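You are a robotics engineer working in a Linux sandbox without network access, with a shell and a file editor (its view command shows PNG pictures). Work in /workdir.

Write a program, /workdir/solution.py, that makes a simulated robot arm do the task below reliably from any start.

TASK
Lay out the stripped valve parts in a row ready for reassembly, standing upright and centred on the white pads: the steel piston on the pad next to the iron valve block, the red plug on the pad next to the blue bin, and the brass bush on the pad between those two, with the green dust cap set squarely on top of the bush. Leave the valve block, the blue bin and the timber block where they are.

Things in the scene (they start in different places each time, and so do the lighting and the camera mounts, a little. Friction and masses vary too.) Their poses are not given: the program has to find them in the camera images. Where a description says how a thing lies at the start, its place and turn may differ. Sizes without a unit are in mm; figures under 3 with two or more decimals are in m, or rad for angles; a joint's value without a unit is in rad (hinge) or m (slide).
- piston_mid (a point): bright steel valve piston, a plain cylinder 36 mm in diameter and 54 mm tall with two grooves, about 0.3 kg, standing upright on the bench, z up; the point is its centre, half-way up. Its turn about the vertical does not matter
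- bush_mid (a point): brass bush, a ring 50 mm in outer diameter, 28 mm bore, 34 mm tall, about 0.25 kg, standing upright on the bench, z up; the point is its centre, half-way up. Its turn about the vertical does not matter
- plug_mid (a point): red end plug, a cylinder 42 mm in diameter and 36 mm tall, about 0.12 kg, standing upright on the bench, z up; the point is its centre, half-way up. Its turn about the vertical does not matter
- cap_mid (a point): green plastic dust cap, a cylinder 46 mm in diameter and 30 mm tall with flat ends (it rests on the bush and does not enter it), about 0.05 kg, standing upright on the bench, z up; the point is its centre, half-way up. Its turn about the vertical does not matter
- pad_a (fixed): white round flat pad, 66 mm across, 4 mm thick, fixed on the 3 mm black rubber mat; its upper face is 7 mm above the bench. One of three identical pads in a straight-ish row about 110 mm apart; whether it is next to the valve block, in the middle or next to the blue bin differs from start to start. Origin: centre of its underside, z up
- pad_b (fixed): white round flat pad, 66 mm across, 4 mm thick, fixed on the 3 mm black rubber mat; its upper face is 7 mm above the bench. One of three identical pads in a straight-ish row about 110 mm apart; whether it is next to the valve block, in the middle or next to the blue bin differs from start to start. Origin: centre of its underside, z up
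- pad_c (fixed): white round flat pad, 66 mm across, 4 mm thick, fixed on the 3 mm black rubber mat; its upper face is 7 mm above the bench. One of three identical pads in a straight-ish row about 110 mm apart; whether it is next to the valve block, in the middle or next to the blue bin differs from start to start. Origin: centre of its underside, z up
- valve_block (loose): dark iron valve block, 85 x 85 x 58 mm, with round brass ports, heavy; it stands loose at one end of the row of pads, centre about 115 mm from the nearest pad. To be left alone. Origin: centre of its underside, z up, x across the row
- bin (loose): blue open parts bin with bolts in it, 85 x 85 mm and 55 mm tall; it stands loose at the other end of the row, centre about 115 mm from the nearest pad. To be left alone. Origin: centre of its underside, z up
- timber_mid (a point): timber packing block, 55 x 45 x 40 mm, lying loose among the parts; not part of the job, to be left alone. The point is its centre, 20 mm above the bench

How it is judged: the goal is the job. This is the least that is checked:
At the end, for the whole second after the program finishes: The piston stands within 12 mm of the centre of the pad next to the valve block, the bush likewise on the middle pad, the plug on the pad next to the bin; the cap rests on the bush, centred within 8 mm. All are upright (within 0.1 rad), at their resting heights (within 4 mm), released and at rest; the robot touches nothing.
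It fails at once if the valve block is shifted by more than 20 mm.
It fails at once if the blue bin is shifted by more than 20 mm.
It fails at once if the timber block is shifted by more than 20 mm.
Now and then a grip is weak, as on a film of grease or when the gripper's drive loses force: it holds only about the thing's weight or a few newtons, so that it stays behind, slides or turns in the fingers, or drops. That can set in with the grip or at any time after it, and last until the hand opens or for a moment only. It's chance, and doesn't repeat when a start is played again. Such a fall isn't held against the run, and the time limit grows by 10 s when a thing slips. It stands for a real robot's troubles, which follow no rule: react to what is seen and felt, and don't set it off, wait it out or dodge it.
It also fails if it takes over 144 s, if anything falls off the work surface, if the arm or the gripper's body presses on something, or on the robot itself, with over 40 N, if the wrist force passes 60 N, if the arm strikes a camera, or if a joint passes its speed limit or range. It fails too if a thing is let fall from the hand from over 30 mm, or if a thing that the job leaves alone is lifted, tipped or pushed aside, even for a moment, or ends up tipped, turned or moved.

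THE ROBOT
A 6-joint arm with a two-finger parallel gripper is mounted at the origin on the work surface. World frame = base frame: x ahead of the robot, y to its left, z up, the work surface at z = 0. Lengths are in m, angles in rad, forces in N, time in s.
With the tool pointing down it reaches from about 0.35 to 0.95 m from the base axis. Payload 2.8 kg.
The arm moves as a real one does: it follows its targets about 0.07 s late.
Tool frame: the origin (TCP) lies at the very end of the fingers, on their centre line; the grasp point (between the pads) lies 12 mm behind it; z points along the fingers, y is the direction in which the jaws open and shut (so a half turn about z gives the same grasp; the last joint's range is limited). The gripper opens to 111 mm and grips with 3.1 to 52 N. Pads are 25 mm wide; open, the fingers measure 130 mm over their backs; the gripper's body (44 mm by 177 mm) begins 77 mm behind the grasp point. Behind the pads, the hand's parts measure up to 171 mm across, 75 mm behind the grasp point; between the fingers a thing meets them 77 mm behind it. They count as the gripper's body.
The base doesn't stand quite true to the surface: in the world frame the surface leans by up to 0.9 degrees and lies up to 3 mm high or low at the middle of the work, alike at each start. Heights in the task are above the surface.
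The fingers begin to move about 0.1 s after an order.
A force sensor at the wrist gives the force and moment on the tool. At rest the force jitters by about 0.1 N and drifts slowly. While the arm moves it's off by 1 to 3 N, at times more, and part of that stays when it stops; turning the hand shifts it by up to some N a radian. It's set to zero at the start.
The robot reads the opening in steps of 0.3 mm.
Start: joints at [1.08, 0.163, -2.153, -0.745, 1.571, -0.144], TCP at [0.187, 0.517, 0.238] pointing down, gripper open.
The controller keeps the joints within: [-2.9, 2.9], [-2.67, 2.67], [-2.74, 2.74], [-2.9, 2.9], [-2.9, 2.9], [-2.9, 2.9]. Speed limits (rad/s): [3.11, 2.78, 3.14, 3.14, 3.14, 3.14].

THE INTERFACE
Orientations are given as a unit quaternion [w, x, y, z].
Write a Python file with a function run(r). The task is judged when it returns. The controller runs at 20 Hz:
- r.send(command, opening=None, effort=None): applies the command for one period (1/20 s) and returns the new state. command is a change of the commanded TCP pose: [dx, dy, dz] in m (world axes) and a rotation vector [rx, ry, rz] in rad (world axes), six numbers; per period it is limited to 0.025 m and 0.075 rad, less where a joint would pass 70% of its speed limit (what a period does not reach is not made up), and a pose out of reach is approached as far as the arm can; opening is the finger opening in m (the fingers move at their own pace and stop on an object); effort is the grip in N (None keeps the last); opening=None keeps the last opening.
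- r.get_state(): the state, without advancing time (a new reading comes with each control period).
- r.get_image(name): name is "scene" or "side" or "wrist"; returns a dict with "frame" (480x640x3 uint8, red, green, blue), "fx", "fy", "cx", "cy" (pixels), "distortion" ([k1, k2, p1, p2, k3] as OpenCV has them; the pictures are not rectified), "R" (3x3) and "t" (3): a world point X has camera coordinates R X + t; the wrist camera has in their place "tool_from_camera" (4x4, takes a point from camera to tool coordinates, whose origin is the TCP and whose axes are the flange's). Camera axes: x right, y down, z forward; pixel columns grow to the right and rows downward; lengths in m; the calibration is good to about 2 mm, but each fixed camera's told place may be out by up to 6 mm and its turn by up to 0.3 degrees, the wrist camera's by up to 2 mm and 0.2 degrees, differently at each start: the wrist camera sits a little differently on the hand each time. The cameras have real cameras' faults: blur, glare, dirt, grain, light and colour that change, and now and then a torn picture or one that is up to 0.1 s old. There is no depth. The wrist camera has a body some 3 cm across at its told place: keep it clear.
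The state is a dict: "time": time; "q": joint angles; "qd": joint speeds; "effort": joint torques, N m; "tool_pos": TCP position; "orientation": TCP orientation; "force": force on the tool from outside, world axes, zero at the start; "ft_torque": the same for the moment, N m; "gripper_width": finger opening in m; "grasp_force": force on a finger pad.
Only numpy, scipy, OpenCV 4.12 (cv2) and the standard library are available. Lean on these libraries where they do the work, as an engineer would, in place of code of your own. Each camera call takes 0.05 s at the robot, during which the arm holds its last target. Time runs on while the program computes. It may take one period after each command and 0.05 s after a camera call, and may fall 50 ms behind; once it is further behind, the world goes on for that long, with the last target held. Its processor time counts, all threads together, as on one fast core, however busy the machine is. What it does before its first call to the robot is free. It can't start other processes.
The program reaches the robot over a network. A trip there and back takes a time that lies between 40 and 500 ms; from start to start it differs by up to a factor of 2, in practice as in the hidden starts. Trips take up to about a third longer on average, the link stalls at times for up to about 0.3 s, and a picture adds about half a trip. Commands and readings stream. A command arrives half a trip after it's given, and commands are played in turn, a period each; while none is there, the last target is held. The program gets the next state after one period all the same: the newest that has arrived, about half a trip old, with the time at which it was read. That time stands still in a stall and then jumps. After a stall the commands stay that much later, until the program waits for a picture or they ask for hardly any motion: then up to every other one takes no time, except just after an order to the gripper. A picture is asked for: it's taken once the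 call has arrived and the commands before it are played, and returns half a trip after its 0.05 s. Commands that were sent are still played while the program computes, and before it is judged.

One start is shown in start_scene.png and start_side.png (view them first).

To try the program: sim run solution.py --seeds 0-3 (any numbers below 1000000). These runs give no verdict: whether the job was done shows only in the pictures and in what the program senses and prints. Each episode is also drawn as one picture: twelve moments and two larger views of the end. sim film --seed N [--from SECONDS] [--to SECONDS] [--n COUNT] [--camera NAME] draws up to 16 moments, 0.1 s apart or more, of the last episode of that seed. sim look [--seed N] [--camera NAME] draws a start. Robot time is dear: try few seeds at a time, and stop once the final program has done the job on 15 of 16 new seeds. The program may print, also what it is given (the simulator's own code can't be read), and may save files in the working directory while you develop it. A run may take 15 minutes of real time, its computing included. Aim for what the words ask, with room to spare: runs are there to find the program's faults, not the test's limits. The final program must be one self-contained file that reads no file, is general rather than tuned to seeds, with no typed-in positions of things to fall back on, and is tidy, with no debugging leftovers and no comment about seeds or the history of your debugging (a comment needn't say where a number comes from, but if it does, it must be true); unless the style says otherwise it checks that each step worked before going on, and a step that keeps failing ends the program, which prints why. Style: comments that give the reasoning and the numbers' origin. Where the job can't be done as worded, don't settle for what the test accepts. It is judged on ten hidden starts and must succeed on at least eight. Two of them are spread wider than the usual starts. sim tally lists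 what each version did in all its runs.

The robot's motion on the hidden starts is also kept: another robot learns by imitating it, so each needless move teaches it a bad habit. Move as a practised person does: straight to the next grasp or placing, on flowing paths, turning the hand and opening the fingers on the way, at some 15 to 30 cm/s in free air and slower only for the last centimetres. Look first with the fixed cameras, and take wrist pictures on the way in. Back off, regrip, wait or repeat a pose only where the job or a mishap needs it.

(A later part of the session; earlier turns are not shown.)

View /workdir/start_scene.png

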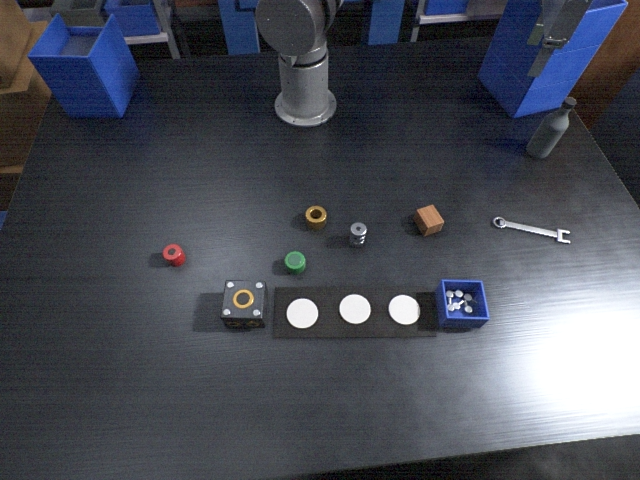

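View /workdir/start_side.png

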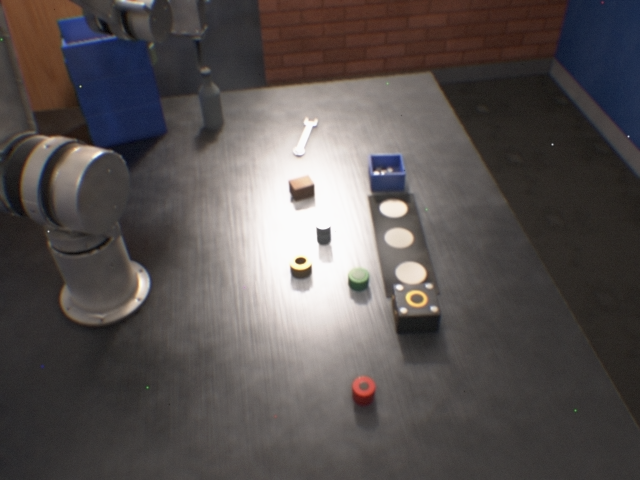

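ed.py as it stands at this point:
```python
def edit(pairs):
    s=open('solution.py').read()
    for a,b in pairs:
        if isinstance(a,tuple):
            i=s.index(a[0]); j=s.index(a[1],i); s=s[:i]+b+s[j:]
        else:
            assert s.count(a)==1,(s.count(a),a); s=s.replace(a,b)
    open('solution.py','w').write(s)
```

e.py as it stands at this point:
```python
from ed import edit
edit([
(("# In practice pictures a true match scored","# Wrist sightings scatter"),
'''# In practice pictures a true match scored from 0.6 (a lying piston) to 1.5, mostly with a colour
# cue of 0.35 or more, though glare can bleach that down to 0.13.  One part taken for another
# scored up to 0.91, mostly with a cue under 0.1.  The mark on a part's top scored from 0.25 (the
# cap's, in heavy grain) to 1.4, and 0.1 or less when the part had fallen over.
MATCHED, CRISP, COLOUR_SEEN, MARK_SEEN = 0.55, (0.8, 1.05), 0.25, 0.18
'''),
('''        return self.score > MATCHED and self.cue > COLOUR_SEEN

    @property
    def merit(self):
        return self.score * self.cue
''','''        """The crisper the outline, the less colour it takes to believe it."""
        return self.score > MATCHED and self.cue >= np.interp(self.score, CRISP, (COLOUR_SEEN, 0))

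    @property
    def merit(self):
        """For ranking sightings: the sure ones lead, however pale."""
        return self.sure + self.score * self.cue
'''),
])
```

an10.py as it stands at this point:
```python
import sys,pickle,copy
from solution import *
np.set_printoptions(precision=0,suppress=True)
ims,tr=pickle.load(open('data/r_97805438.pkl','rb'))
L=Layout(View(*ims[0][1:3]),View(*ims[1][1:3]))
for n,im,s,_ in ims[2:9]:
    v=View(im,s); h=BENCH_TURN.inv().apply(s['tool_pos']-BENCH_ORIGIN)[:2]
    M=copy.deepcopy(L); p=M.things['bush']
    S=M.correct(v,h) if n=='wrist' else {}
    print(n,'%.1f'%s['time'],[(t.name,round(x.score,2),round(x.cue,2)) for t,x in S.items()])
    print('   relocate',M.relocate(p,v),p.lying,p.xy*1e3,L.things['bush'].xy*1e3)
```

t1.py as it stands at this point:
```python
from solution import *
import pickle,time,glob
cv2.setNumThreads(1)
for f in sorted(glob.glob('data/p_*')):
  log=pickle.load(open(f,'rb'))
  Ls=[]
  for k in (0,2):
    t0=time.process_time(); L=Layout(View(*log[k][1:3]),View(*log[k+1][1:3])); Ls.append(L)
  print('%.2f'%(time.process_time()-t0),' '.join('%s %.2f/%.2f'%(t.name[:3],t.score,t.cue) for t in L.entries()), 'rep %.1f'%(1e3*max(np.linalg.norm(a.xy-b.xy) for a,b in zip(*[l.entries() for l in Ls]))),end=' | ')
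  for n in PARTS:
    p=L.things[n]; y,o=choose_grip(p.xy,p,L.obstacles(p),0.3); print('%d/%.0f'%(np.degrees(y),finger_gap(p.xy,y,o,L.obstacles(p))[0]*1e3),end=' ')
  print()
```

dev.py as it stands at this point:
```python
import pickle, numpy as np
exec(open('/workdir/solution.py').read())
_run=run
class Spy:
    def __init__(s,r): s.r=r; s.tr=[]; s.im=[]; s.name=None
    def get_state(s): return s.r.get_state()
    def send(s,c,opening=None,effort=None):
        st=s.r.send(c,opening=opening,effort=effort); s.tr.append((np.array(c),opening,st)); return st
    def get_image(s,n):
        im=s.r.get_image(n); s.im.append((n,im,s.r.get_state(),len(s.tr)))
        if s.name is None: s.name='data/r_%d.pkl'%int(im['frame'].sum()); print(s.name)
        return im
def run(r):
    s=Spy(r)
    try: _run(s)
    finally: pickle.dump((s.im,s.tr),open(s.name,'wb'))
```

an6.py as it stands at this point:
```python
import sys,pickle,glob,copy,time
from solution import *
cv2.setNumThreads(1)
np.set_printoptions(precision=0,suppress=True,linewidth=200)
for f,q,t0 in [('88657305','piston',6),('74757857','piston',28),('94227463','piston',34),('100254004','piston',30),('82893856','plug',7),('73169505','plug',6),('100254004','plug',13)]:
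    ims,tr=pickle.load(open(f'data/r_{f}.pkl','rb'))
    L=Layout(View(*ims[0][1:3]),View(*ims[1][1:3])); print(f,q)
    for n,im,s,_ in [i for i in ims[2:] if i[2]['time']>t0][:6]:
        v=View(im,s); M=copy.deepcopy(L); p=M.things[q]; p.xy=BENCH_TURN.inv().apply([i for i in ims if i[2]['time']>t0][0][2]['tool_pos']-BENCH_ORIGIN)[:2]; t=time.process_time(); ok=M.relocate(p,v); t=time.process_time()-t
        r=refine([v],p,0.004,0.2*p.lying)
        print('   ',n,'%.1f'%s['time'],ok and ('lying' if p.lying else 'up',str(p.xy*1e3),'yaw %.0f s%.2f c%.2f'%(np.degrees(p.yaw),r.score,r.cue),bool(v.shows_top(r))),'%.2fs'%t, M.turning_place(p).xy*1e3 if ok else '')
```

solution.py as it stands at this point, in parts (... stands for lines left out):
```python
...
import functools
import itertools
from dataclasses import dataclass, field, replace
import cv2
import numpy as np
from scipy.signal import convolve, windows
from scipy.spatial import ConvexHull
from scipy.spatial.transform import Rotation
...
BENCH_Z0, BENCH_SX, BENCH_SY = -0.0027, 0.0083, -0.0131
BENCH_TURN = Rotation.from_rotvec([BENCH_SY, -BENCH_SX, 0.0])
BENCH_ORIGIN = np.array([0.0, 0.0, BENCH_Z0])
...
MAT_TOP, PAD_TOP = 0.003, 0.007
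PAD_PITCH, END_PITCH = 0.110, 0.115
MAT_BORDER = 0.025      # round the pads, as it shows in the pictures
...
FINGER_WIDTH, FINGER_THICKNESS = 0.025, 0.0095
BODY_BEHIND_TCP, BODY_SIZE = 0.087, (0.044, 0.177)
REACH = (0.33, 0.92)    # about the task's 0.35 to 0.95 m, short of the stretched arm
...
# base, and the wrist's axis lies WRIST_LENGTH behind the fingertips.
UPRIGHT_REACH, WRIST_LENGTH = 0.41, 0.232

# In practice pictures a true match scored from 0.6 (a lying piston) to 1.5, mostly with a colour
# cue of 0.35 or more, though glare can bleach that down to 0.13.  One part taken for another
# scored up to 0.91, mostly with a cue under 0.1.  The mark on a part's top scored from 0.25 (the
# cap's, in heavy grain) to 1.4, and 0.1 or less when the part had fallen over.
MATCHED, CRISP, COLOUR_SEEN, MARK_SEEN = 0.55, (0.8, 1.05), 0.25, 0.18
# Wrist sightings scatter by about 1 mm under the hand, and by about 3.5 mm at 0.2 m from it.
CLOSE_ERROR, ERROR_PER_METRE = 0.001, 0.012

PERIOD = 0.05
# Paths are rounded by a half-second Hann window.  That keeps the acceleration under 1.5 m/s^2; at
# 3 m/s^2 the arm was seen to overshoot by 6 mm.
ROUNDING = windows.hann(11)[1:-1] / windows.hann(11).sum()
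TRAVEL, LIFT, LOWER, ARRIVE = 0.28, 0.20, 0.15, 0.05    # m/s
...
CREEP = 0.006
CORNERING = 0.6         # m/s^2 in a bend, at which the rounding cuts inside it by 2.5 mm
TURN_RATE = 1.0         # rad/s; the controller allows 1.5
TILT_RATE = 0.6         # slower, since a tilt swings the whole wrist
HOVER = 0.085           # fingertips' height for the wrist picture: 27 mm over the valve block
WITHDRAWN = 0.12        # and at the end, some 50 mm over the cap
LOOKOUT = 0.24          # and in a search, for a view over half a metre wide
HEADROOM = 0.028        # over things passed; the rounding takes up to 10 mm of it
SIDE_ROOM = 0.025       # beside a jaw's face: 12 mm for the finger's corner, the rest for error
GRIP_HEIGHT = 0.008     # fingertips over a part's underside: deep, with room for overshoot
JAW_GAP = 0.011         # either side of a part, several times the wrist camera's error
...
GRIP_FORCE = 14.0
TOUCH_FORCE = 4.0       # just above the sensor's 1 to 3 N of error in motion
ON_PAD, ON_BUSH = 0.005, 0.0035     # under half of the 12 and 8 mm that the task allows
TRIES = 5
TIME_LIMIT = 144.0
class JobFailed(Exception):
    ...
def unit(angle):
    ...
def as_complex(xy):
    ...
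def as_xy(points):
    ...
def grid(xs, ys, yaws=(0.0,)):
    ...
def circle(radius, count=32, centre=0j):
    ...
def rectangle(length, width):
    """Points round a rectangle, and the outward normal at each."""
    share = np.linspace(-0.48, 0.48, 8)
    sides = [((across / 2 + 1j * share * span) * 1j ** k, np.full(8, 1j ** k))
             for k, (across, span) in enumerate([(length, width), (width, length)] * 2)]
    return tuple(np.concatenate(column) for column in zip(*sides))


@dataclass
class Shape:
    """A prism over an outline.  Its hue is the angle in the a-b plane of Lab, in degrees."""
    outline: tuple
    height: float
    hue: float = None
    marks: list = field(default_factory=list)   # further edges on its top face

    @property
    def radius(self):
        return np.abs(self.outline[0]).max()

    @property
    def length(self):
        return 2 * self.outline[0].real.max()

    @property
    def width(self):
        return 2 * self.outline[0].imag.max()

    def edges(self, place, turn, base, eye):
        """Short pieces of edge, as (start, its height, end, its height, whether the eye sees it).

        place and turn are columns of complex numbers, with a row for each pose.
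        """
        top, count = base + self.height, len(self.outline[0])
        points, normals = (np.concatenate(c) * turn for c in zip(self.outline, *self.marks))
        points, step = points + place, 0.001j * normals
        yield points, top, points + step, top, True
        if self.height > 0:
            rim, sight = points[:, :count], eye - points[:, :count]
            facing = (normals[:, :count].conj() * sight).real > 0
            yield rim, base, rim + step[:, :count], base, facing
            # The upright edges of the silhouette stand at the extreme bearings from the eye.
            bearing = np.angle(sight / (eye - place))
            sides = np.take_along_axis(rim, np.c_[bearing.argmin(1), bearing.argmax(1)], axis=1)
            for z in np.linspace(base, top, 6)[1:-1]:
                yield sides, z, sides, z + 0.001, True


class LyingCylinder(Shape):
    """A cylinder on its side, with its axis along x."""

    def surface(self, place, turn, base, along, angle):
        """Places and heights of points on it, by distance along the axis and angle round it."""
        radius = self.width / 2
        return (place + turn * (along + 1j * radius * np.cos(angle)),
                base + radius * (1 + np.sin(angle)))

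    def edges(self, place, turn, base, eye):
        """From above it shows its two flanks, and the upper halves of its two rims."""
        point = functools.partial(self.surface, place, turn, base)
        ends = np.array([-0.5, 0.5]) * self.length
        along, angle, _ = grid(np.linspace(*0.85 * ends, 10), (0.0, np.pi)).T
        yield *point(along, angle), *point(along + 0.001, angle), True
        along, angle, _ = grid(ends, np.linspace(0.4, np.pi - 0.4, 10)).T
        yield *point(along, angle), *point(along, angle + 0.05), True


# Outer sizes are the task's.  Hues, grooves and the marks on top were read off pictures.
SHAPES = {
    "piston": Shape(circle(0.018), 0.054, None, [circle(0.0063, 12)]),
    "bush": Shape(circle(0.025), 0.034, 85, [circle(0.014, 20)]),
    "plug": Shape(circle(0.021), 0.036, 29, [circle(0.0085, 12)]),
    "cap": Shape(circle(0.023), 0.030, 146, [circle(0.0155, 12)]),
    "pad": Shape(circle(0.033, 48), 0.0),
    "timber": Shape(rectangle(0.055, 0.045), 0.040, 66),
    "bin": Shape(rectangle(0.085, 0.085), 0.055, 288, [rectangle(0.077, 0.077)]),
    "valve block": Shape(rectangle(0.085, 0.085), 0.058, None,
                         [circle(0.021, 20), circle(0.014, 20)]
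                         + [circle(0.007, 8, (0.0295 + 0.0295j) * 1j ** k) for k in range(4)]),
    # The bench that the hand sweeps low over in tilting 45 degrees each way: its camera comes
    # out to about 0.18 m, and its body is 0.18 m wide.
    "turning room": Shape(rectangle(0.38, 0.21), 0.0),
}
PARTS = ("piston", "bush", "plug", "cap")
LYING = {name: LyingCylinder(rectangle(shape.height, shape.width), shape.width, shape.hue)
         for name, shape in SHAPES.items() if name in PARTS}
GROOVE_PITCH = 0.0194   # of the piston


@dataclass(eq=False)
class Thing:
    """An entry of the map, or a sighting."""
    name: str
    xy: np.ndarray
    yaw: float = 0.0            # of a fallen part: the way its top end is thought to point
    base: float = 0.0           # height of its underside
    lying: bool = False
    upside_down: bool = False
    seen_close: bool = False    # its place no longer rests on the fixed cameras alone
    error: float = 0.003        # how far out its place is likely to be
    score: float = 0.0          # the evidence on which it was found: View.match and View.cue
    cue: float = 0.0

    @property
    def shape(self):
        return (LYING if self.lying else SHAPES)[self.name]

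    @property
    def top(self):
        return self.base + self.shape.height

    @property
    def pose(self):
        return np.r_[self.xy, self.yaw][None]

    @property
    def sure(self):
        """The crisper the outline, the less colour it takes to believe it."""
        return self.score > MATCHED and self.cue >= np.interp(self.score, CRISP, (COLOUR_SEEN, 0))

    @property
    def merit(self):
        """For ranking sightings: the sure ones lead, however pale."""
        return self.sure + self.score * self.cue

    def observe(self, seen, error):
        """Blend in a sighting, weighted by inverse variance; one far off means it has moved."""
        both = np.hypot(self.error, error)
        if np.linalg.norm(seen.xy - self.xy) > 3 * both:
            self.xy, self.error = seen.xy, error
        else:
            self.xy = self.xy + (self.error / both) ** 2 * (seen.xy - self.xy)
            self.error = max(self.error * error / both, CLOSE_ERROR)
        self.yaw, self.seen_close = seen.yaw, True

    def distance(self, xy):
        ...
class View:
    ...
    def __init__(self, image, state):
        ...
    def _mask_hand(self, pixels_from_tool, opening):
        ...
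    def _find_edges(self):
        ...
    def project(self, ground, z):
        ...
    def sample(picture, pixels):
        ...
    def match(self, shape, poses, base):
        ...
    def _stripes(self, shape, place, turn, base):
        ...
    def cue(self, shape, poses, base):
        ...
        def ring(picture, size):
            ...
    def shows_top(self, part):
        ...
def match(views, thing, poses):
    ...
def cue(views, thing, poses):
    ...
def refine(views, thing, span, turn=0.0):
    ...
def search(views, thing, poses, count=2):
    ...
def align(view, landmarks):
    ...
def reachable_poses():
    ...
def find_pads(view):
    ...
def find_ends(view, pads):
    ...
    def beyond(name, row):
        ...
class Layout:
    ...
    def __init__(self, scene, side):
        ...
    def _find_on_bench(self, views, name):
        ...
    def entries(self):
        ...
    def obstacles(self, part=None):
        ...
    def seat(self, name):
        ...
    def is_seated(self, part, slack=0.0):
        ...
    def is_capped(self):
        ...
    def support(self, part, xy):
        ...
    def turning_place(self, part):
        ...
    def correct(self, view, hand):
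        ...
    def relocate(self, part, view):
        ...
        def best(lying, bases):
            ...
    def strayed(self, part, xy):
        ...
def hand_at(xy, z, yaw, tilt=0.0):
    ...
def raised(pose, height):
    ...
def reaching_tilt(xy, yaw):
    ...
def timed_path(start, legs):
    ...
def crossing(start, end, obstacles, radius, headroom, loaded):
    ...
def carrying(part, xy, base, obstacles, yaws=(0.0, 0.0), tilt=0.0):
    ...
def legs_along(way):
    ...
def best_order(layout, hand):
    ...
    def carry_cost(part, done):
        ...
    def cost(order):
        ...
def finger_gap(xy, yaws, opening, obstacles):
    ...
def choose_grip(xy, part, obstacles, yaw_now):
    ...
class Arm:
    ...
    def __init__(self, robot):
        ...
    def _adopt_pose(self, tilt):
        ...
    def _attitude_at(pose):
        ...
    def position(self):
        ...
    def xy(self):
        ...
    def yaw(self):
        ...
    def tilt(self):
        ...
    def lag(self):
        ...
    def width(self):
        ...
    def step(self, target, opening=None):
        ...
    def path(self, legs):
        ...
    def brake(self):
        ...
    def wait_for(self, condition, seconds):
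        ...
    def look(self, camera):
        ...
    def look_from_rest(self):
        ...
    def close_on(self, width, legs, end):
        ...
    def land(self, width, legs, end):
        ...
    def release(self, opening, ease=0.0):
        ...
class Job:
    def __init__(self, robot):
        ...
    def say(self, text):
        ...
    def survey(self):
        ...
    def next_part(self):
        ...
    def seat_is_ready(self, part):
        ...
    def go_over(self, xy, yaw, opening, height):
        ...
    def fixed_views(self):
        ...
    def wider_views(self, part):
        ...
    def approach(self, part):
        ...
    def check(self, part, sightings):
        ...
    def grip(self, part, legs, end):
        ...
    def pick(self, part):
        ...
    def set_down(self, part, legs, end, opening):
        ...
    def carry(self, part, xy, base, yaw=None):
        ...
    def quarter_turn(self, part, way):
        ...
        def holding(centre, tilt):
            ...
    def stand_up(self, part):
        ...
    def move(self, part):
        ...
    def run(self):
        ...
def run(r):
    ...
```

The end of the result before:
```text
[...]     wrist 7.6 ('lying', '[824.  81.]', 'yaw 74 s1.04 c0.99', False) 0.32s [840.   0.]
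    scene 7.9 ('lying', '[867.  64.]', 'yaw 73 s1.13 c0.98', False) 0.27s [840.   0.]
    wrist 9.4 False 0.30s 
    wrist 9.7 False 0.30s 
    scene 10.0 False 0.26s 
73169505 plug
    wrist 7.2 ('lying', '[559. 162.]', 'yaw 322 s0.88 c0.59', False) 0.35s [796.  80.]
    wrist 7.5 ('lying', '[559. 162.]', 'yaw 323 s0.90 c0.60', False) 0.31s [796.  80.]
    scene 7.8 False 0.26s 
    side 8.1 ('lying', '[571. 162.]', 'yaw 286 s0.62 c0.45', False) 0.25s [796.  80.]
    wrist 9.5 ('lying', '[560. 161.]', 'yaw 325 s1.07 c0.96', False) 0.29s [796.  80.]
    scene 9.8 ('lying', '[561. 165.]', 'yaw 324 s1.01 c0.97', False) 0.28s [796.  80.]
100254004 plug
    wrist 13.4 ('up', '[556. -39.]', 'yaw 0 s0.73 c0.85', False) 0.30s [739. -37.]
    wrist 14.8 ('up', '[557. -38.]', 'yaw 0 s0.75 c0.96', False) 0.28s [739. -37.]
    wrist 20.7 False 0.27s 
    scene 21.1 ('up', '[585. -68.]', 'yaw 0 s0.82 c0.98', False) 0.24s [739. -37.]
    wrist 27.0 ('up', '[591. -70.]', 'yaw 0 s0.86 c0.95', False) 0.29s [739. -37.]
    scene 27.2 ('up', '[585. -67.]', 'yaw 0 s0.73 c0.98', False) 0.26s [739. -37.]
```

```bash
cd /workdir && sed 's/from solution/from v14/' an6.py > an6b.py; python an6b.py | grep -E "scene|^[0-9]"
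```

```text
88657305 piston
    scene 8.1 False 0.45s 
74757857 piston
    scene 29.7 ('lying', '[494. -74.]', 'yaw 71 s0.76 c0.87', False) 0.39s [ 732. -111.]
    scene 32.4 ('lying', '[493. -74.]', 'yaw 71 s0.77 c0.88', False) 0.39s [ 732. -111.]
94227463 piston
    scene 35.6 ('lying', '[ 449. -135.]', 'yaw 286 s0.77 c0.91', False) 0.37s [ 756. -193.]
    scene 37.8 ('lying', '[ 449. -135.]', 'yaw 286 s0.77 c0.90', False) 0.41s [ 756. -193.]
100254004 piston
    scene 31.8 ('lying', '[544. 222.]', 'yaw 9 s0.84 c0.85', False) 0.47s [740.   0.]
    scene 33.9 ('lying', '[536. 276.]', 'yaw 7 s0.82 c0.81', False) 0.49s [740.   0.]
82893856 plug
    scene 7.9 ('lying', '[867.  64.]', 'yaw 73 s1.13 c0.98', False) 0.28s [840.   0.]
    scene 10.0 False 0.28s 
73169505 plug
    scene 7.8 False 0.27s 
    scene 9.8 ('lying', '[561. 165.]', 'yaw 324 s1.01 c0.97', False) 0.28s [796.  80.]
100254004 plug
    scene 21.1 ('up', '[585. -68.]', 'yaw 0 s0.82 c0.98', False) 0.26s [739. -37.]
    scene 27.2 ('up', '[585. -67.]', 'yaw 0 s0.73 c0.98', False) 0.32s [739. -37.]
```

```bash
cd /workdir && cat > e.py <<'E'
from ed import edit
edit([
("= 0.55, (0.8, 1.05), 0.25, 0.18","= 0.55, 0.8, 0.25, 0.18"),
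(("    @property\n    def sure(self):","    def observe("),
'''    @property
    def likeness(self):
        """The colour cue, helped out by a crisp outline, since glare bleaches only the colour."""
        return self.cue + max(self.score - CRISP, 0)

    @property
    def sure(self):
        return self.score > MATCHED and self.likeness > COLOUR_SEEN

    @property
    def merit(self):
        return self.score * self.likeness

'''),
])
E
python e.py; sed -n 205,235p solution.py; python an10.py | grep reloc; python an6.py > n.txt; python an6b.py > o.txt; diff <(sed 's/[0-9.]*s .*//' n.txt) <(sed 's/[0-9.]*s .*//' o.txt); python t1.py | cut -c1-170 | head -8; awk 'length>100' solution.py
```

```text
    score: float = 0.0          # the evidence on which it was found: View.match and View.cue
    cue: float = 0.0

    @property
    def shape(self):
        return (LYING if self.lying else SHAPES)[self.name]

    @property
    def top(self):
        return self.base + self.shape.height

    @property
    def pose(self):
        return np.r_[self.xy, self.yaw][None]

    @property
    def likeness(self):
        """The colour cue, helped out by a crisp outline, since glare bleaches only the colour."""
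        return self.cue + max(self.score - CRISP, 0)

    @property
    def sure(self):
        return self.score > MATCHED and self.likeness > COLOUR_SEEN

    @property
    def merit(self):
        return self.score * self.likeness

    def observe(self, seen, error):
        """Blend in a sighting, weighted by inverse variance; one far off means it has moved."""
        both = np.hypot(self.error, error)
   relocate True False [481. 112.] [481. 107.]
   relocate True False [478. 111.] [481. 107.]
   relocate True False [479. 111.] [481. 107.]
   relocate True False [480. 111.] [481. 107.]
   relocate True False [480. 111.] [481. 107.]
   relocate True False [483. 106.] [481. 107.]
   relocate True False [480. 111.] [481. 107.]
0.75 pad 1.46/0.97 pad 1.41/0.99 pad 1.44/0.99 val 0.91/0.72 bin 0.92/0.87 cap 1.03/0.91 plu 1.15/0.94 bus 1.10/0.84 tim 0.96/0.66 pis 1.04/0.85 rep 0.3 | 17/54 17/45 17/
0.78 pad 1.48/0.99 pad 1.51/0.99 pad 1.50/0.98 val 0.96/0.85 bin 0.87/0.72 cap 0.95/0.91 plu 1.11/0.96 bus 0.99/0.87 tim 0.94/0.90 pis 0.84/0.80 rep 1.4 | 17/19 17/85 17/
0.73 pad 1.53/0.98 pad 1.52/0.98 pad 1.50/0.98 val 0.85/0.93 bin 0.89/0.69 cap 1.03/0.90 plu 1.14/0.97 bus 1.00/0.91 tim 1.04/0.89 pis 0.82/0.84 rep 0.2 | 17/98 17/202 17
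0.71 pad 1.48/0.99 pad 1.43/0.99 pad 1.44/0.99 val 1.01/0.82 bin 0.95/0.89 cap 0.77/0.53 plu 0.99/0.75 bus 1.04/0.74 tim 0.86/0.79 pis 1.06/0.72 rep 0.3 | 17/13 17/17 17/
0.68 pad 1.14/0.97 pad 1.20/0.97 pad 1.15/0.97 val 0.73/0.48 bin 0.76/0.78 cap 0.91/0.87 plu 0.96/0.93 bus 1.05/0.54 tim 0.85/0.68 pis 0.88/0.79 rep 2.4 | 17/50 17/53 17/
0.74 pad 1.28/0.99 pad 1.29/0.98 pad 1.33/0.99 val 0.83/0.62 bin 0.79/0.94 cap 0.99/0.95 plu 0.93/0.87 bus 1.04/0.69 tim 0.86/0.84 pis 0.82/0.83 rep 0.8 | 17/108 17/49 17
0.75 pad 1.43/0.99 pad 1.39/0.98 pad 1.43/0.99 val 1.00/0.91 bin 0.91/0.64 cap 0.97/0.91 plu 1.18/0.95 bus 1.13/0.90 tim 1.02/0.76 pis 0.96/0.78 rep 0.3 | 17/50 17/52 17/
0.72 pad 1.43/0.93 pad 1.42/0.83 pad 1.38/0.80 val 1.00/0.91 bin 0.93/0.57 cap 0.99/0.84 plu 1.10/0.94 bus 1.08/0.86 tim 0.83/0.78 pis 0.93/0.77 rep 0.5 | 17/46 17/50 17/
```

```bash
cd /workdir && sim run solution.py --seeds 214 2>&1 | tail -20; grep -E "seed|[4-9]\.[0-9] mm off" a.log | cut -c1-140 | head -70
```

```text
seed 214: ran (27.22 s, 0.42 s of it while the program computed)
  peaks (forces smoothed over 0.04 s; joint_speed as a share of its limit): {'wrist_N': 28.58, 'joint_speed': 0.27}
  printed:
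      7.6 s  piston set down, felt, -0.0 mm from the expected height
      9.8 s  piston seen in place, 3.9 mm off centre
     12.9 s  plug set down, felt, +3.5 mm from the expected height
     15.3 s  plug seen in place, 2.1 mm off centre
     18.9 s  bush set down, felt, -0.0 mm from the expected height
     20.8 s  bush seen in place, 2.5 mm off centre
     24.2 s  cap set down, unfelt, -3.4 mm from the expected height
     25.9 s  cap seen in place, 2.0 mm off centre
     25.9 s  done
seed 214 drawn, picture: /workdir/pics/film_84_214.png
1 run
seed 200: ran (26.71 s, 0.38 s of it while the program computed)
seed 201: ran (28.93 s, 0.44 s of it while the program computed)
seed 202: ran (26.96 s, 0.42 s of it while the program computed)
seed 203: ran (28.09 s, 0.42 s of it while the program computed)
     15.9 s  bush seen in place, 4.1 mm off centre
seed 204: ran (27.18 s, 0.4 s of it while the program computed)
     20.8 s  bush seen in place, 6.9 mm off centre
seed 205: ran (29.3 s, 0.43 s of it while the program computed)
     22.2 s  piston seen in place, 4.1 mm off centre
seed 206: ran (28.33 s, 0.38 s of it while the program computed)
     27.0 s  cap seen in place, 4.6 mm off centre
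seed 207: ran (25.86 s, 0.38 s of it while the program computed)
seed 200 drawn, picture: /workdir/pics/film_74_200.png
seed 201 drawn, picture: /workdir/pics/film_74_201.png
seed 202 drawn, picture: /workdir/pics/film_74_202.png
seed 203 drawn, picture: /workdir/pics/film_74_203.png
seed 204 drawn, picture: /workdir/pics/film_74_204.png
seed 205 drawn, picture: /workdir/pics/film_74_205.png
seed 206 drawn, picture: /workdir/pics/film_74_206.png
seed 207 drawn, picture: /workdir/pics/film_74_207.png
seed 208: ran (31.74 s, 0.38 s of it while the program computed)
seed 209: ran (26.87 s, 0.37 s of it while the program computed)
      9.6 s  plug seen in place, 4.7 mm off centre
     21.6 s  piston seen in place, 4.8 mm off centre
seed 210: ran (29.84 s, 0.74 s of it while the program computed)
     10.6 s  piston seen in place, 6.1 mm off centre
seed 211: ran (28.21 s, 0.37 s of it while the program computed)
seed 212: ran (27.27 s, 0.38 s of it while the program computed)
seed 213: ran (28.07 s, 0.37 s of it while the program computed)
seed 214: ran (113.06 s, 9.65 s of it while the program computed)
     18.7 s  plug seen in place, 4.3 mm off centre
seed 215: ran (29.12 s, 0.37 s of it while the program computed)
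seed 208 drawn, picture: /workdir/pics/film_82_208.png
seed 209 drawn, picture: /workdir/pics/film_82_209.png
seed 210 drawn, picture: /workdir/pics/film_82_210.png
seed 211 drawn, picture: /workdir/pics/film_82_211.png
seed 212 drawn, picture: /workdir/pics/film_82_212.png
seed 213 drawn, picture: /workdir/pics/film_82_213.png
seed 214 drawn, picture: /workdir/pics/film_82_214.png
seed 215 drawn, picture: /workdir/pics/film_82_215.png
```

```bash
cd /workdir && (sim run solution.py --seeds 300-307; sim run solution.py --seeds 308-315) > b.log 2>&1; grep -vE "printed:|drawn" b.log | sed 's/(forces smoothed.*limit)//' | cut -c1-150
```

View /workdir/pics/film_84_214.png

```text
seed 300: ran (27.12 s, 0.42 s of it while the program computed)
  peaks : {'wrist_N': 13.6, 'joint_speed': 0.3}
      6.6 s  plug set down, felt, -0.0 mm from the expected height
      9.6 s  plug seen in place, 2.9 mm off centre
     13.2 s  piston set down, felt, -0.1 mm from the expected height
     15.9 s  piston seen in place, 3.1 mm off centre
     19.5 s  bush set down, felt, -0.1 mm from the expected height
     21.5 s  bush seen in place, 2.5 mm off centre
     24.4 s  cap set down, felt, -0.0 mm from the expected height
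     25.8 s  cap seen in place, 1.4 mm off centre
     25.8 s  done
seed 301: ran (27.63 s, 0.41 s of it while the program computed)
  peaks : {'wrist_N': 15.24, 'joint_speed': 0.27}
      7.5 s  piston set down, felt, -0.0 mm from the expected height
      9.4 s  piston seen in place, 0.6 mm off centre
     12.6 s  bush set down, felt, -0.1 mm from the expected height
     15.2 s  bush seen in place, 0.9 mm off centre
     18.5 s  cap set down, felt, -0.0 mm from the expected height
     20.7 s  cap seen in place, 1.2 mm off centre
     24.5 s  plug set down, felt, +0.0 mm from the expected height
     26.3 s  plug seen in place, 3.4 mm off centre
     26.3 s  done
seed 302: ran (27.28 s, 0.43 s of it while the program computed)
  peaks : {'wrist_N': 27.3, 'joint_speed': 0.28}
      6.9 s  bush set down, felt, -0.0 mm from the expected height
      9.0 s  bush seen in place, 2.1 mm off centre
     12.6 s  piston set down, felt, -0.0 mm from the expected height
     14.4 s  piston seen in place, 3.5 mm off centre
     17.6 s  plug set down, felt, +3.6 mm from the expected height
     20.4 s  plug seen in place, 2.6 mm off centre
     24.3 s  cap set down, felt, +4.6 mm from the expected height
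     25.9 s  cap seen in place, 2.7 mm off centre
     25.9 s  done
seed 303: ran (5.08 s, 1.57 s of it while the program computed)
  peaks : {'wrist_N': 0.02, 'joint_speed': 0.0}
    Stopped: the valve block is not to be seen at the end of the row.
seed 304: ran (28.98 s, 0.37 s of it while the program computed)
  peaks : {'wrist_N': 16.92, 'joint_speed': 0.27}
      7.4 s  bush set down, felt, -0.1 mm from the expected height
     10.0 s  bush seen in place, 2.4 mm off centre
     13.3 s  cap set down, felt, -0.0 mm from the expected height
     16.0 s  cap seen in place, 1.4 mm off centre
     19.6 s  plug set down, felt, -0.0 mm from the expected height
     21.9 s  plug seen in place, 2.0 mm off centre
     26.1 s  piston set down, felt, -0.0 mm from the expected height
     27.6 s  piston seen in place, 1.6 mm off centre
     27.6 s  done
seed 305: ran (27.61 s, 0.43 s of it while the program computed)
  peaks : {'wrist_N': 19.1, 'joint_speed': 0.26}
      7.2 s  plug set down, felt, -0.0 mm from the expected height
      9.9 s  plug seen in place, 3.9 mm off centre
     13.3 s  bush set down, felt, -0.1 mm from the expected height
     15.4 s  bush seen in place, 0.8 mm off centre
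     19.1 s  piston set down, felt, -0.0 mm from the expected height
     21.8 s  piston seen in place, 2.6 mm off centre
     24.9 s  cap set down, felt, -0.1 mm from the expected height
     26.3 s  cap seen in place, 0.2 mm off centre
     26.3 s  done
seed 306: ran (29.31 s, 0.43 s of it while the program computed)
  peaks : {'wrist_N': 12.35, 'joint_speed': 0.27}
      7.7 s  piston set down, felt, -0.0 mm from the expected height
     10.3 s  piston seen in place, 1.6 mm off centre
     14.1 s  plug set down, felt, -0.1 mm from the expected height
     16.3 s  plug seen in place, 0.7 mm off centre
     19.6 s  bush set down, felt, +0.1 mm from the expected height
     22.9 s  bush seen in place, 1.3 mm off centre
     26.6 s  cap set down, felt, -0.0 mm from the expected height
     28.0 s  cap seen in place, 1.5 mm off centre
     28.0 s  done
seed 307: ran (27.04 s, 0.41 s of it while the program computed)
  peaks : {'wrist_N': 11.51, 'joint_speed': 0.27}
      6.9 s  plug set down, felt, -0.0 mm from the expected height
      9.1 s  plug seen in place, 4.0 mm off centre
     12.2 s  bush set down, felt, -0.0 mm from the expected height
     14.8 s  bush seen in place, 3.1 mm off centre
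     18.8 s  piston set down, felt, -0.0 mm from the expected height
     21.2 s  piston seen in place, 5.4 mm off centre
     24.3 s  cap set down, felt, -0.0 mm from the expected height
     25.7 s  cap seen in place, 1.7 mm off centre
     25.7 s  done
8 run
seed 308: ran (25.61 s, 0.36 s of it while the program computed)
  peaks : {'wrist_N': 17.8, 'joint_speed': 0.32}
      6.6 s  bush set down, felt, -0.0 mm from the expected height
      8.6 s  bush seen in place, 5.4 mm off centre
     11.2 s  cap set down, felt, -0.1 mm from the expected height
     12.9 s  cap seen in place, 1.1 mm off centre
     16.4 s  piston set down, felt, -0.0 mm from the expected height
     18.9 s  piston seen in place, 2.9 mm off centre
     22.9 s  plug set down, felt, -0.0 mm from the expected height
     24.3 s  plug seen in place, 1.6 mm off centre
     24.3 s  done
seed 309: ran (25.88 s, 0.4 s of it while the program computed)
  peaks : {'wrist_N': 11.31, 'joint_speed': 0.29}
      6.8 s  piston set down, felt, -0.0 mm from the expected height
      8.5 s  piston seen in place, 1.7 mm off centre
     11.9 s  plug set down, felt, -0.0 mm from the expected height
     14.3 s  plug seen in place, 0.5 mm off centre
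     18.2 s  bush set down, felt, -0.1 mm from the expected height
     20.1 s  bush seen in place, 3.2 mm off centre
     23.2 s  cap set down, felt, -0.1 mm from the expected height
     24.5 s  cap seen in place, 2.8 mm off centre
     24.5 s  done
seed 310: ran (26.32 s, 0.42 s of it while the program computed)
  peaks : {'wrist_N': 19.17, 'joint_speed': 0.33}
      7.0 s  piston set down, felt, -0.0 mm from the expected height
      9.9 s  piston seen in place, 2.9 mm off centre
     13.2 s  plug set down, felt, -0.1 mm from the expected height
     15.7 s  plug seen in place, 1.7 mm off centre
     19.2 s  bush set down, felt, -0.1 mm from the expected height
     21.0 s  bush seen in place, 0.8 mm off centre
     23.7 s  cap set down, felt, -0.1 mm from the expected height
     25.0 s  cap seen in place, 1.3 mm off centre
     25.0 s  done
seed 311: ran (28.3 s, 0.41 s of it while the program computed)
  peaks : {'wrist_N': 19.87, 'joint_speed': 0.31}
      6.3 s  bush set down, felt, -0.1 mm from the expected height
      8.5 s  bush seen in place, 1.3 mm off centre
     12.5 s  plug set down, felt, -0.1 mm from the expected height
     15.2 s  plug seen in place, 3.7 mm off centre
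     19.0 s  cap set down, unfelt, -3.0 mm from the expected height
     21.6 s  cap seen in place, 1.7 mm off centre
     25.2 s  piston set down, felt, -0.0 mm from the expected height
     26.9 s  piston seen in place, 1.5 mm off centre
     26.9 s  done
seed 312: ran (27.39 s, 0.42 s of it while the program computed)
  peaks : {'wrist_N': 21.15, 'joint_speed': 0.33}
      7.7 s  piston set down, felt, +0.0 mm from the expected height
      9.7 s  piston seen in place, 3.2 mm off centre
     12.8 s  bush set down, felt, -0.0 mm from the expected height
     15.6 s  bush seen in place, 1.8 mm off centre
     19.3 s  cap set down, felt, -0.1 mm from the expected height
     21.1 s  cap seen in place, 0.8 mm off centre
     24.4 s  plug set down, felt, -0.0 mm from the expected height
     26.0 s  plug seen in place, 3.8 mm off centre
     26.0 s  done
seed 313: ran (28.49 s, 0.42 s of it while the program computed)
  peaks : {'wrist_N': 16.52, 'joint_speed': 0.24}
      7.0 s  bush set down, felt, -0.1 mm from the expected height
      9.5 s  bush seen in place, 2.2 mm off centre
     12.9 s  piston set down, felt, -0.0 mm from the expected height
     15.7 s  piston seen in place, 0.8 mm off centre
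     20.2 s  plug set down, felt, -0.1 mm from the expected height
     22.6 s  plug seen in place, 2.6 mm off centre
     25.8 s  cap set down, felt, -0.1 mm from the expected height
     27.1 s  cap seen in place, 1.0 mm off centre
     27.1 s  done
seed 314: ran (31.77 s, 0.42 s of it while the program computed)
  peaks : {'wrist_N': 11.16, 'joint_speed': 0.26}
      7.5 s  piston set down, felt, -0.0 mm from the expected height
     10.3 s  piston seen in place, 1.7 mm off centre
     14.1 s  bush set down, felt, -0.0 mm from the expected height
     16.0 s  bush seen in place, 1.1 mm off centre
     18.7 s  cap set down, felt, -0.0 mm from the expected height
     21.2 s  cap is not seen in place
     23.2 s  piston seen in place, 2.0 mm off centre
     23.2 s  cap is found to be in place
     28.8 s  plug set down, unfelt, -3.1 mm from the expected height
     30.4 s  plug seen in place, 1.7 mm off centre
     30.4 s  done
seed 315: ran (29.24 s, 0.41 s of it while the program computed)
  peaks : {'wrist_N': 13.3, 'joint_speed': 0.27}
      6.8 s  plug set down, felt, -0.0 mm from the expected height
      9.5 s  plug seen in place, 1.4 mm off centre
     12.8 s  piston set down, felt, -0.0 mm from the expected height
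     15.6 s  piston seen in place, 1.3 mm off centre
     19.4 s  bush set down, felt, +0.0 mm from the expected height
     22.3 s  bush seen in place, 1.1 mm off centre
     26.0 s  cap set down, felt, +0.0 mm from the expected height
     27.9 s  cap seen in place, 1.2 mm off centre
     27.9 s  done
8 run
```

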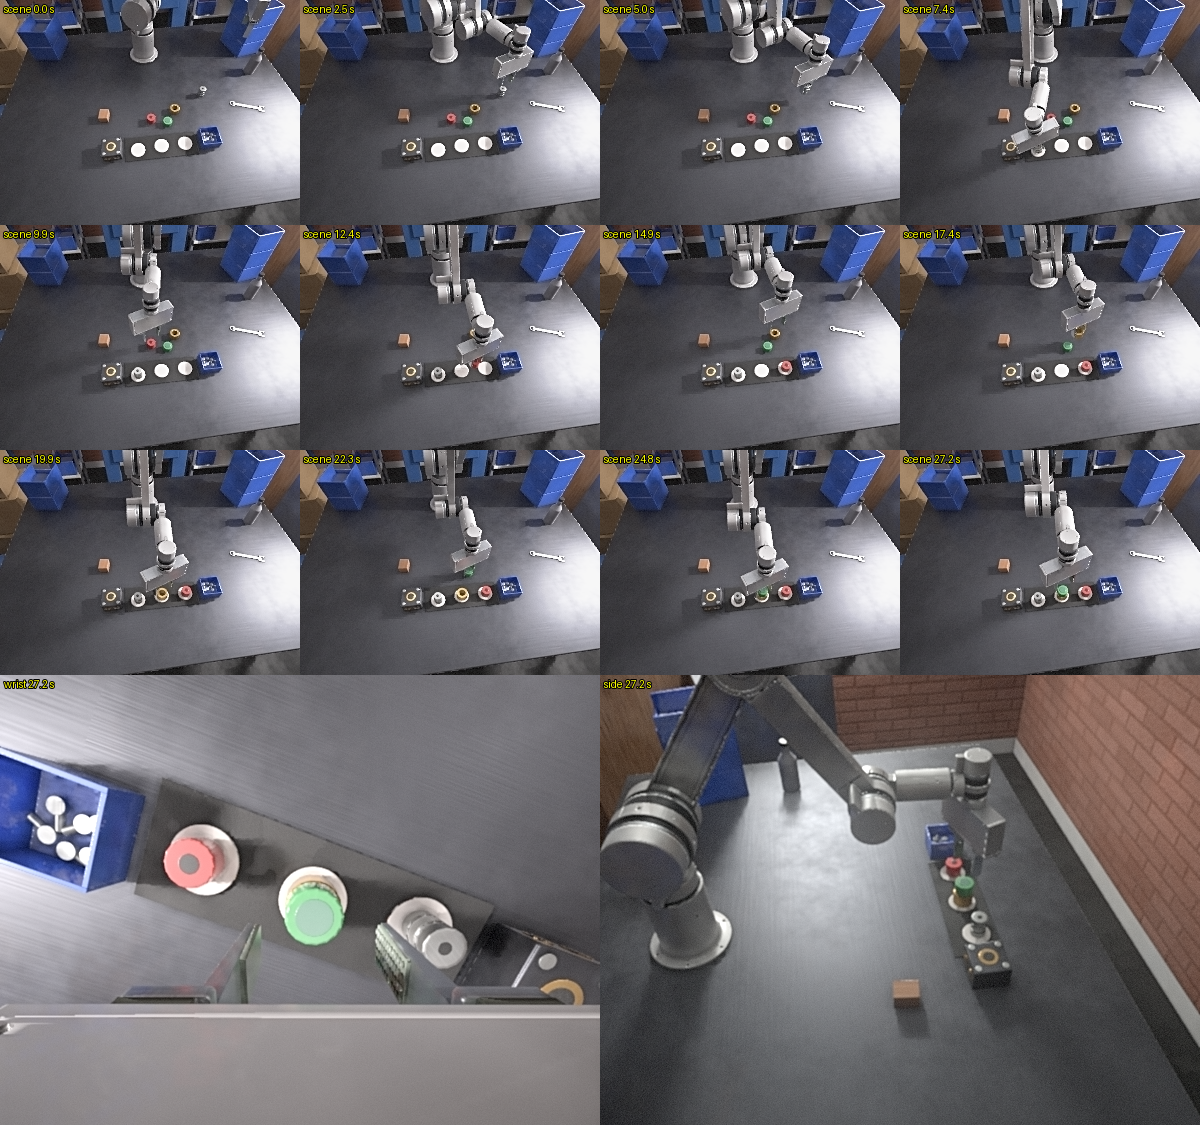

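```bash
cd /workdir && sim run dev.py --seeds 303 2>&1 | tail; ls -t data | head -2
```

```text
seed 303: ran (5.27 s, 1.72 s of it while the program computed)
  peaks (forces smoothed over 0.04 s; joint_speed as a share of its limit): {'wrist_N': 0.02, 'joint_speed': 0.0}
  printed:
    data/r_111429038.pkl
    Stopped: the valve block is not to be seen at the end of the row.
1 run
r_111429038.pkl
r_97805438.pkl
```

```bash
cd /workdir && cat > an11.py <<'E'
import pickle
from solution import *
np.set_printoptions(precision=0,suppress=True)
ims,tr=pickle.load(open('data/r_111429038.pkl','rb'))
cv2.imwrite('m.png',np.hstack([ims[0][1]['frame'],ims[1][1]['frame']])[...,::-1])
for n,im,s,_ in ims[:6]:
    v=View(im,s)
    try: pads=find_pads(v)
    except JobFailed as e: print(n,e); continue
    print(n,[(p.xy*1e3,round(p.score,2)) for p in pads])
    for row in pads,pads[::-1]:
        yaw=np.angle(as_complex(row[2].xy-row[0].xy))
        for name in 'bin','valve block':
            g=Thing(name,row[2].xy+END_PITCH*unit(yaw),yaw); r=refine([v],g,0.04,0.6)
            print('  ',name,g.xy*1e3,'cue %.2f'%v.cue(g.shape,g.pose,0)[0],r.xy*1e3,'%.2f %.2f %.2f'%(r.yaw-yaw,r.score,r.cue))
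E
python an11.py
```

View /workdir/m.png

```text
scene [(array([688., -44.]), np.float64(1.43)), (array([658.,  60.]), np.float64(1.47)), (array([655., 168.]), np.float64(1.45))]
   bin [637. 282.] cue 0.04 [627. 284.] -0.04 0.74 0.00
   valve block [637. 282.] cue 0.60 [627. 284.] -0.04 0.44 0.48
   bin [ 705. -158.] cue 0.75 [ 688. -160.] -0.02 0.94 0.87
   valve block [ 705. -158.] cue 0.25 [ 689. -160.] -0.02 0.59 0.10
side [(array([688., -34.]), np.float64(1.4)), (array([658.,  70.]), np.float64(1.43)), (array([654., 180.]), np.float64(1.41))]
   bin [636. 293.] cue 0.01 [626. 299.] -0.02 0.46 0.02
   valve block [636. 293.] cue 0.60 [626. 297.] -0.02 0.69 0.72
   bin [ 705. -148.] cue 0.80 [ 687. -153.] -0.04 0.79 0.86
   valve block [ 705. -148.] cue 0.19 [ 686. -154.] -0.02 0.49 0.10
scene [(array([655., 168.]), np.float64(1.44)), (array([658.,  60.]), np.float64(1.46)), (array([688., -44.]), np.float64(1.43))]
   bin [ 705. -158.] cue 0.75 [ 688. -160.] -0.02 0.93 0.87
   valve block [ 705. -158.] cue 0.25 [ 689. -160.] -0.02 0.59 0.10
   bin [637. 282.] cue 0.04 [626. 284.] -0.04 0.76 0.00
   valve block [637. 282.] cue 0.60 [627. 284.] -0.04 0.45 0.48
side [(array([688., -34.]), np.float64(1.4)), (array([658.,  70.]), np.float64(1.43)), (array([654., 180.]), np.float64(1.4))]
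   bin [636. 293.] cue 0.02 [626. 299.] -0.02 0.46 0.03
   valve block [636. 293.] cue 0.59 [626. 297.] -0.04 0.69 0.72
   bin [ 705. -148.] cue 0.78 [ 687. -154.] -0.04 0.78 0.86
   valve block [ 705. -148.] cue 0.20 [ 687. -155.] 0.00 0.48 0.12
scene [(array([655., 168.]), np.float64(1.45)), (array([658.,  60.]), np.float64(1.47)), (array([688., -44.]), np.float64(1.44))]
   bin [ 705. -158.] cue 0.75 [ 688. -160.] -0.02 0.94 0.87
   valve block [ 705. -158.] cue 0.25 [ 689. -160.] -0.02 0.59 0.10
   bin [637. 282.] cue 0.03 [627. 284.] -0.04 0.73 0.00
   valve block [637. 282.] cue 0.60 [627. 284.] -0.04 0.44 0.48
side [(array([654., 180.]), np.float64(1.4)), (array([658.,  70.]), np.float64(1.42)), (array([688., -34.]), np.float64(1.39))]
   bin [ 705. -148.] cue 0.80 [ 687. -154.] -0.04 0.79 0.86
   valve block [ 705. -148.] cue 0.19 [ 686. -155.] -0.02 0.48 0.10
   bin [636. 293.] cue 0.02 [626. 299.] -0.02 0.46 0.01
   valve block [636. 293.] cue 0.59 [626. 297.] -0.04 0.69 0.72
```

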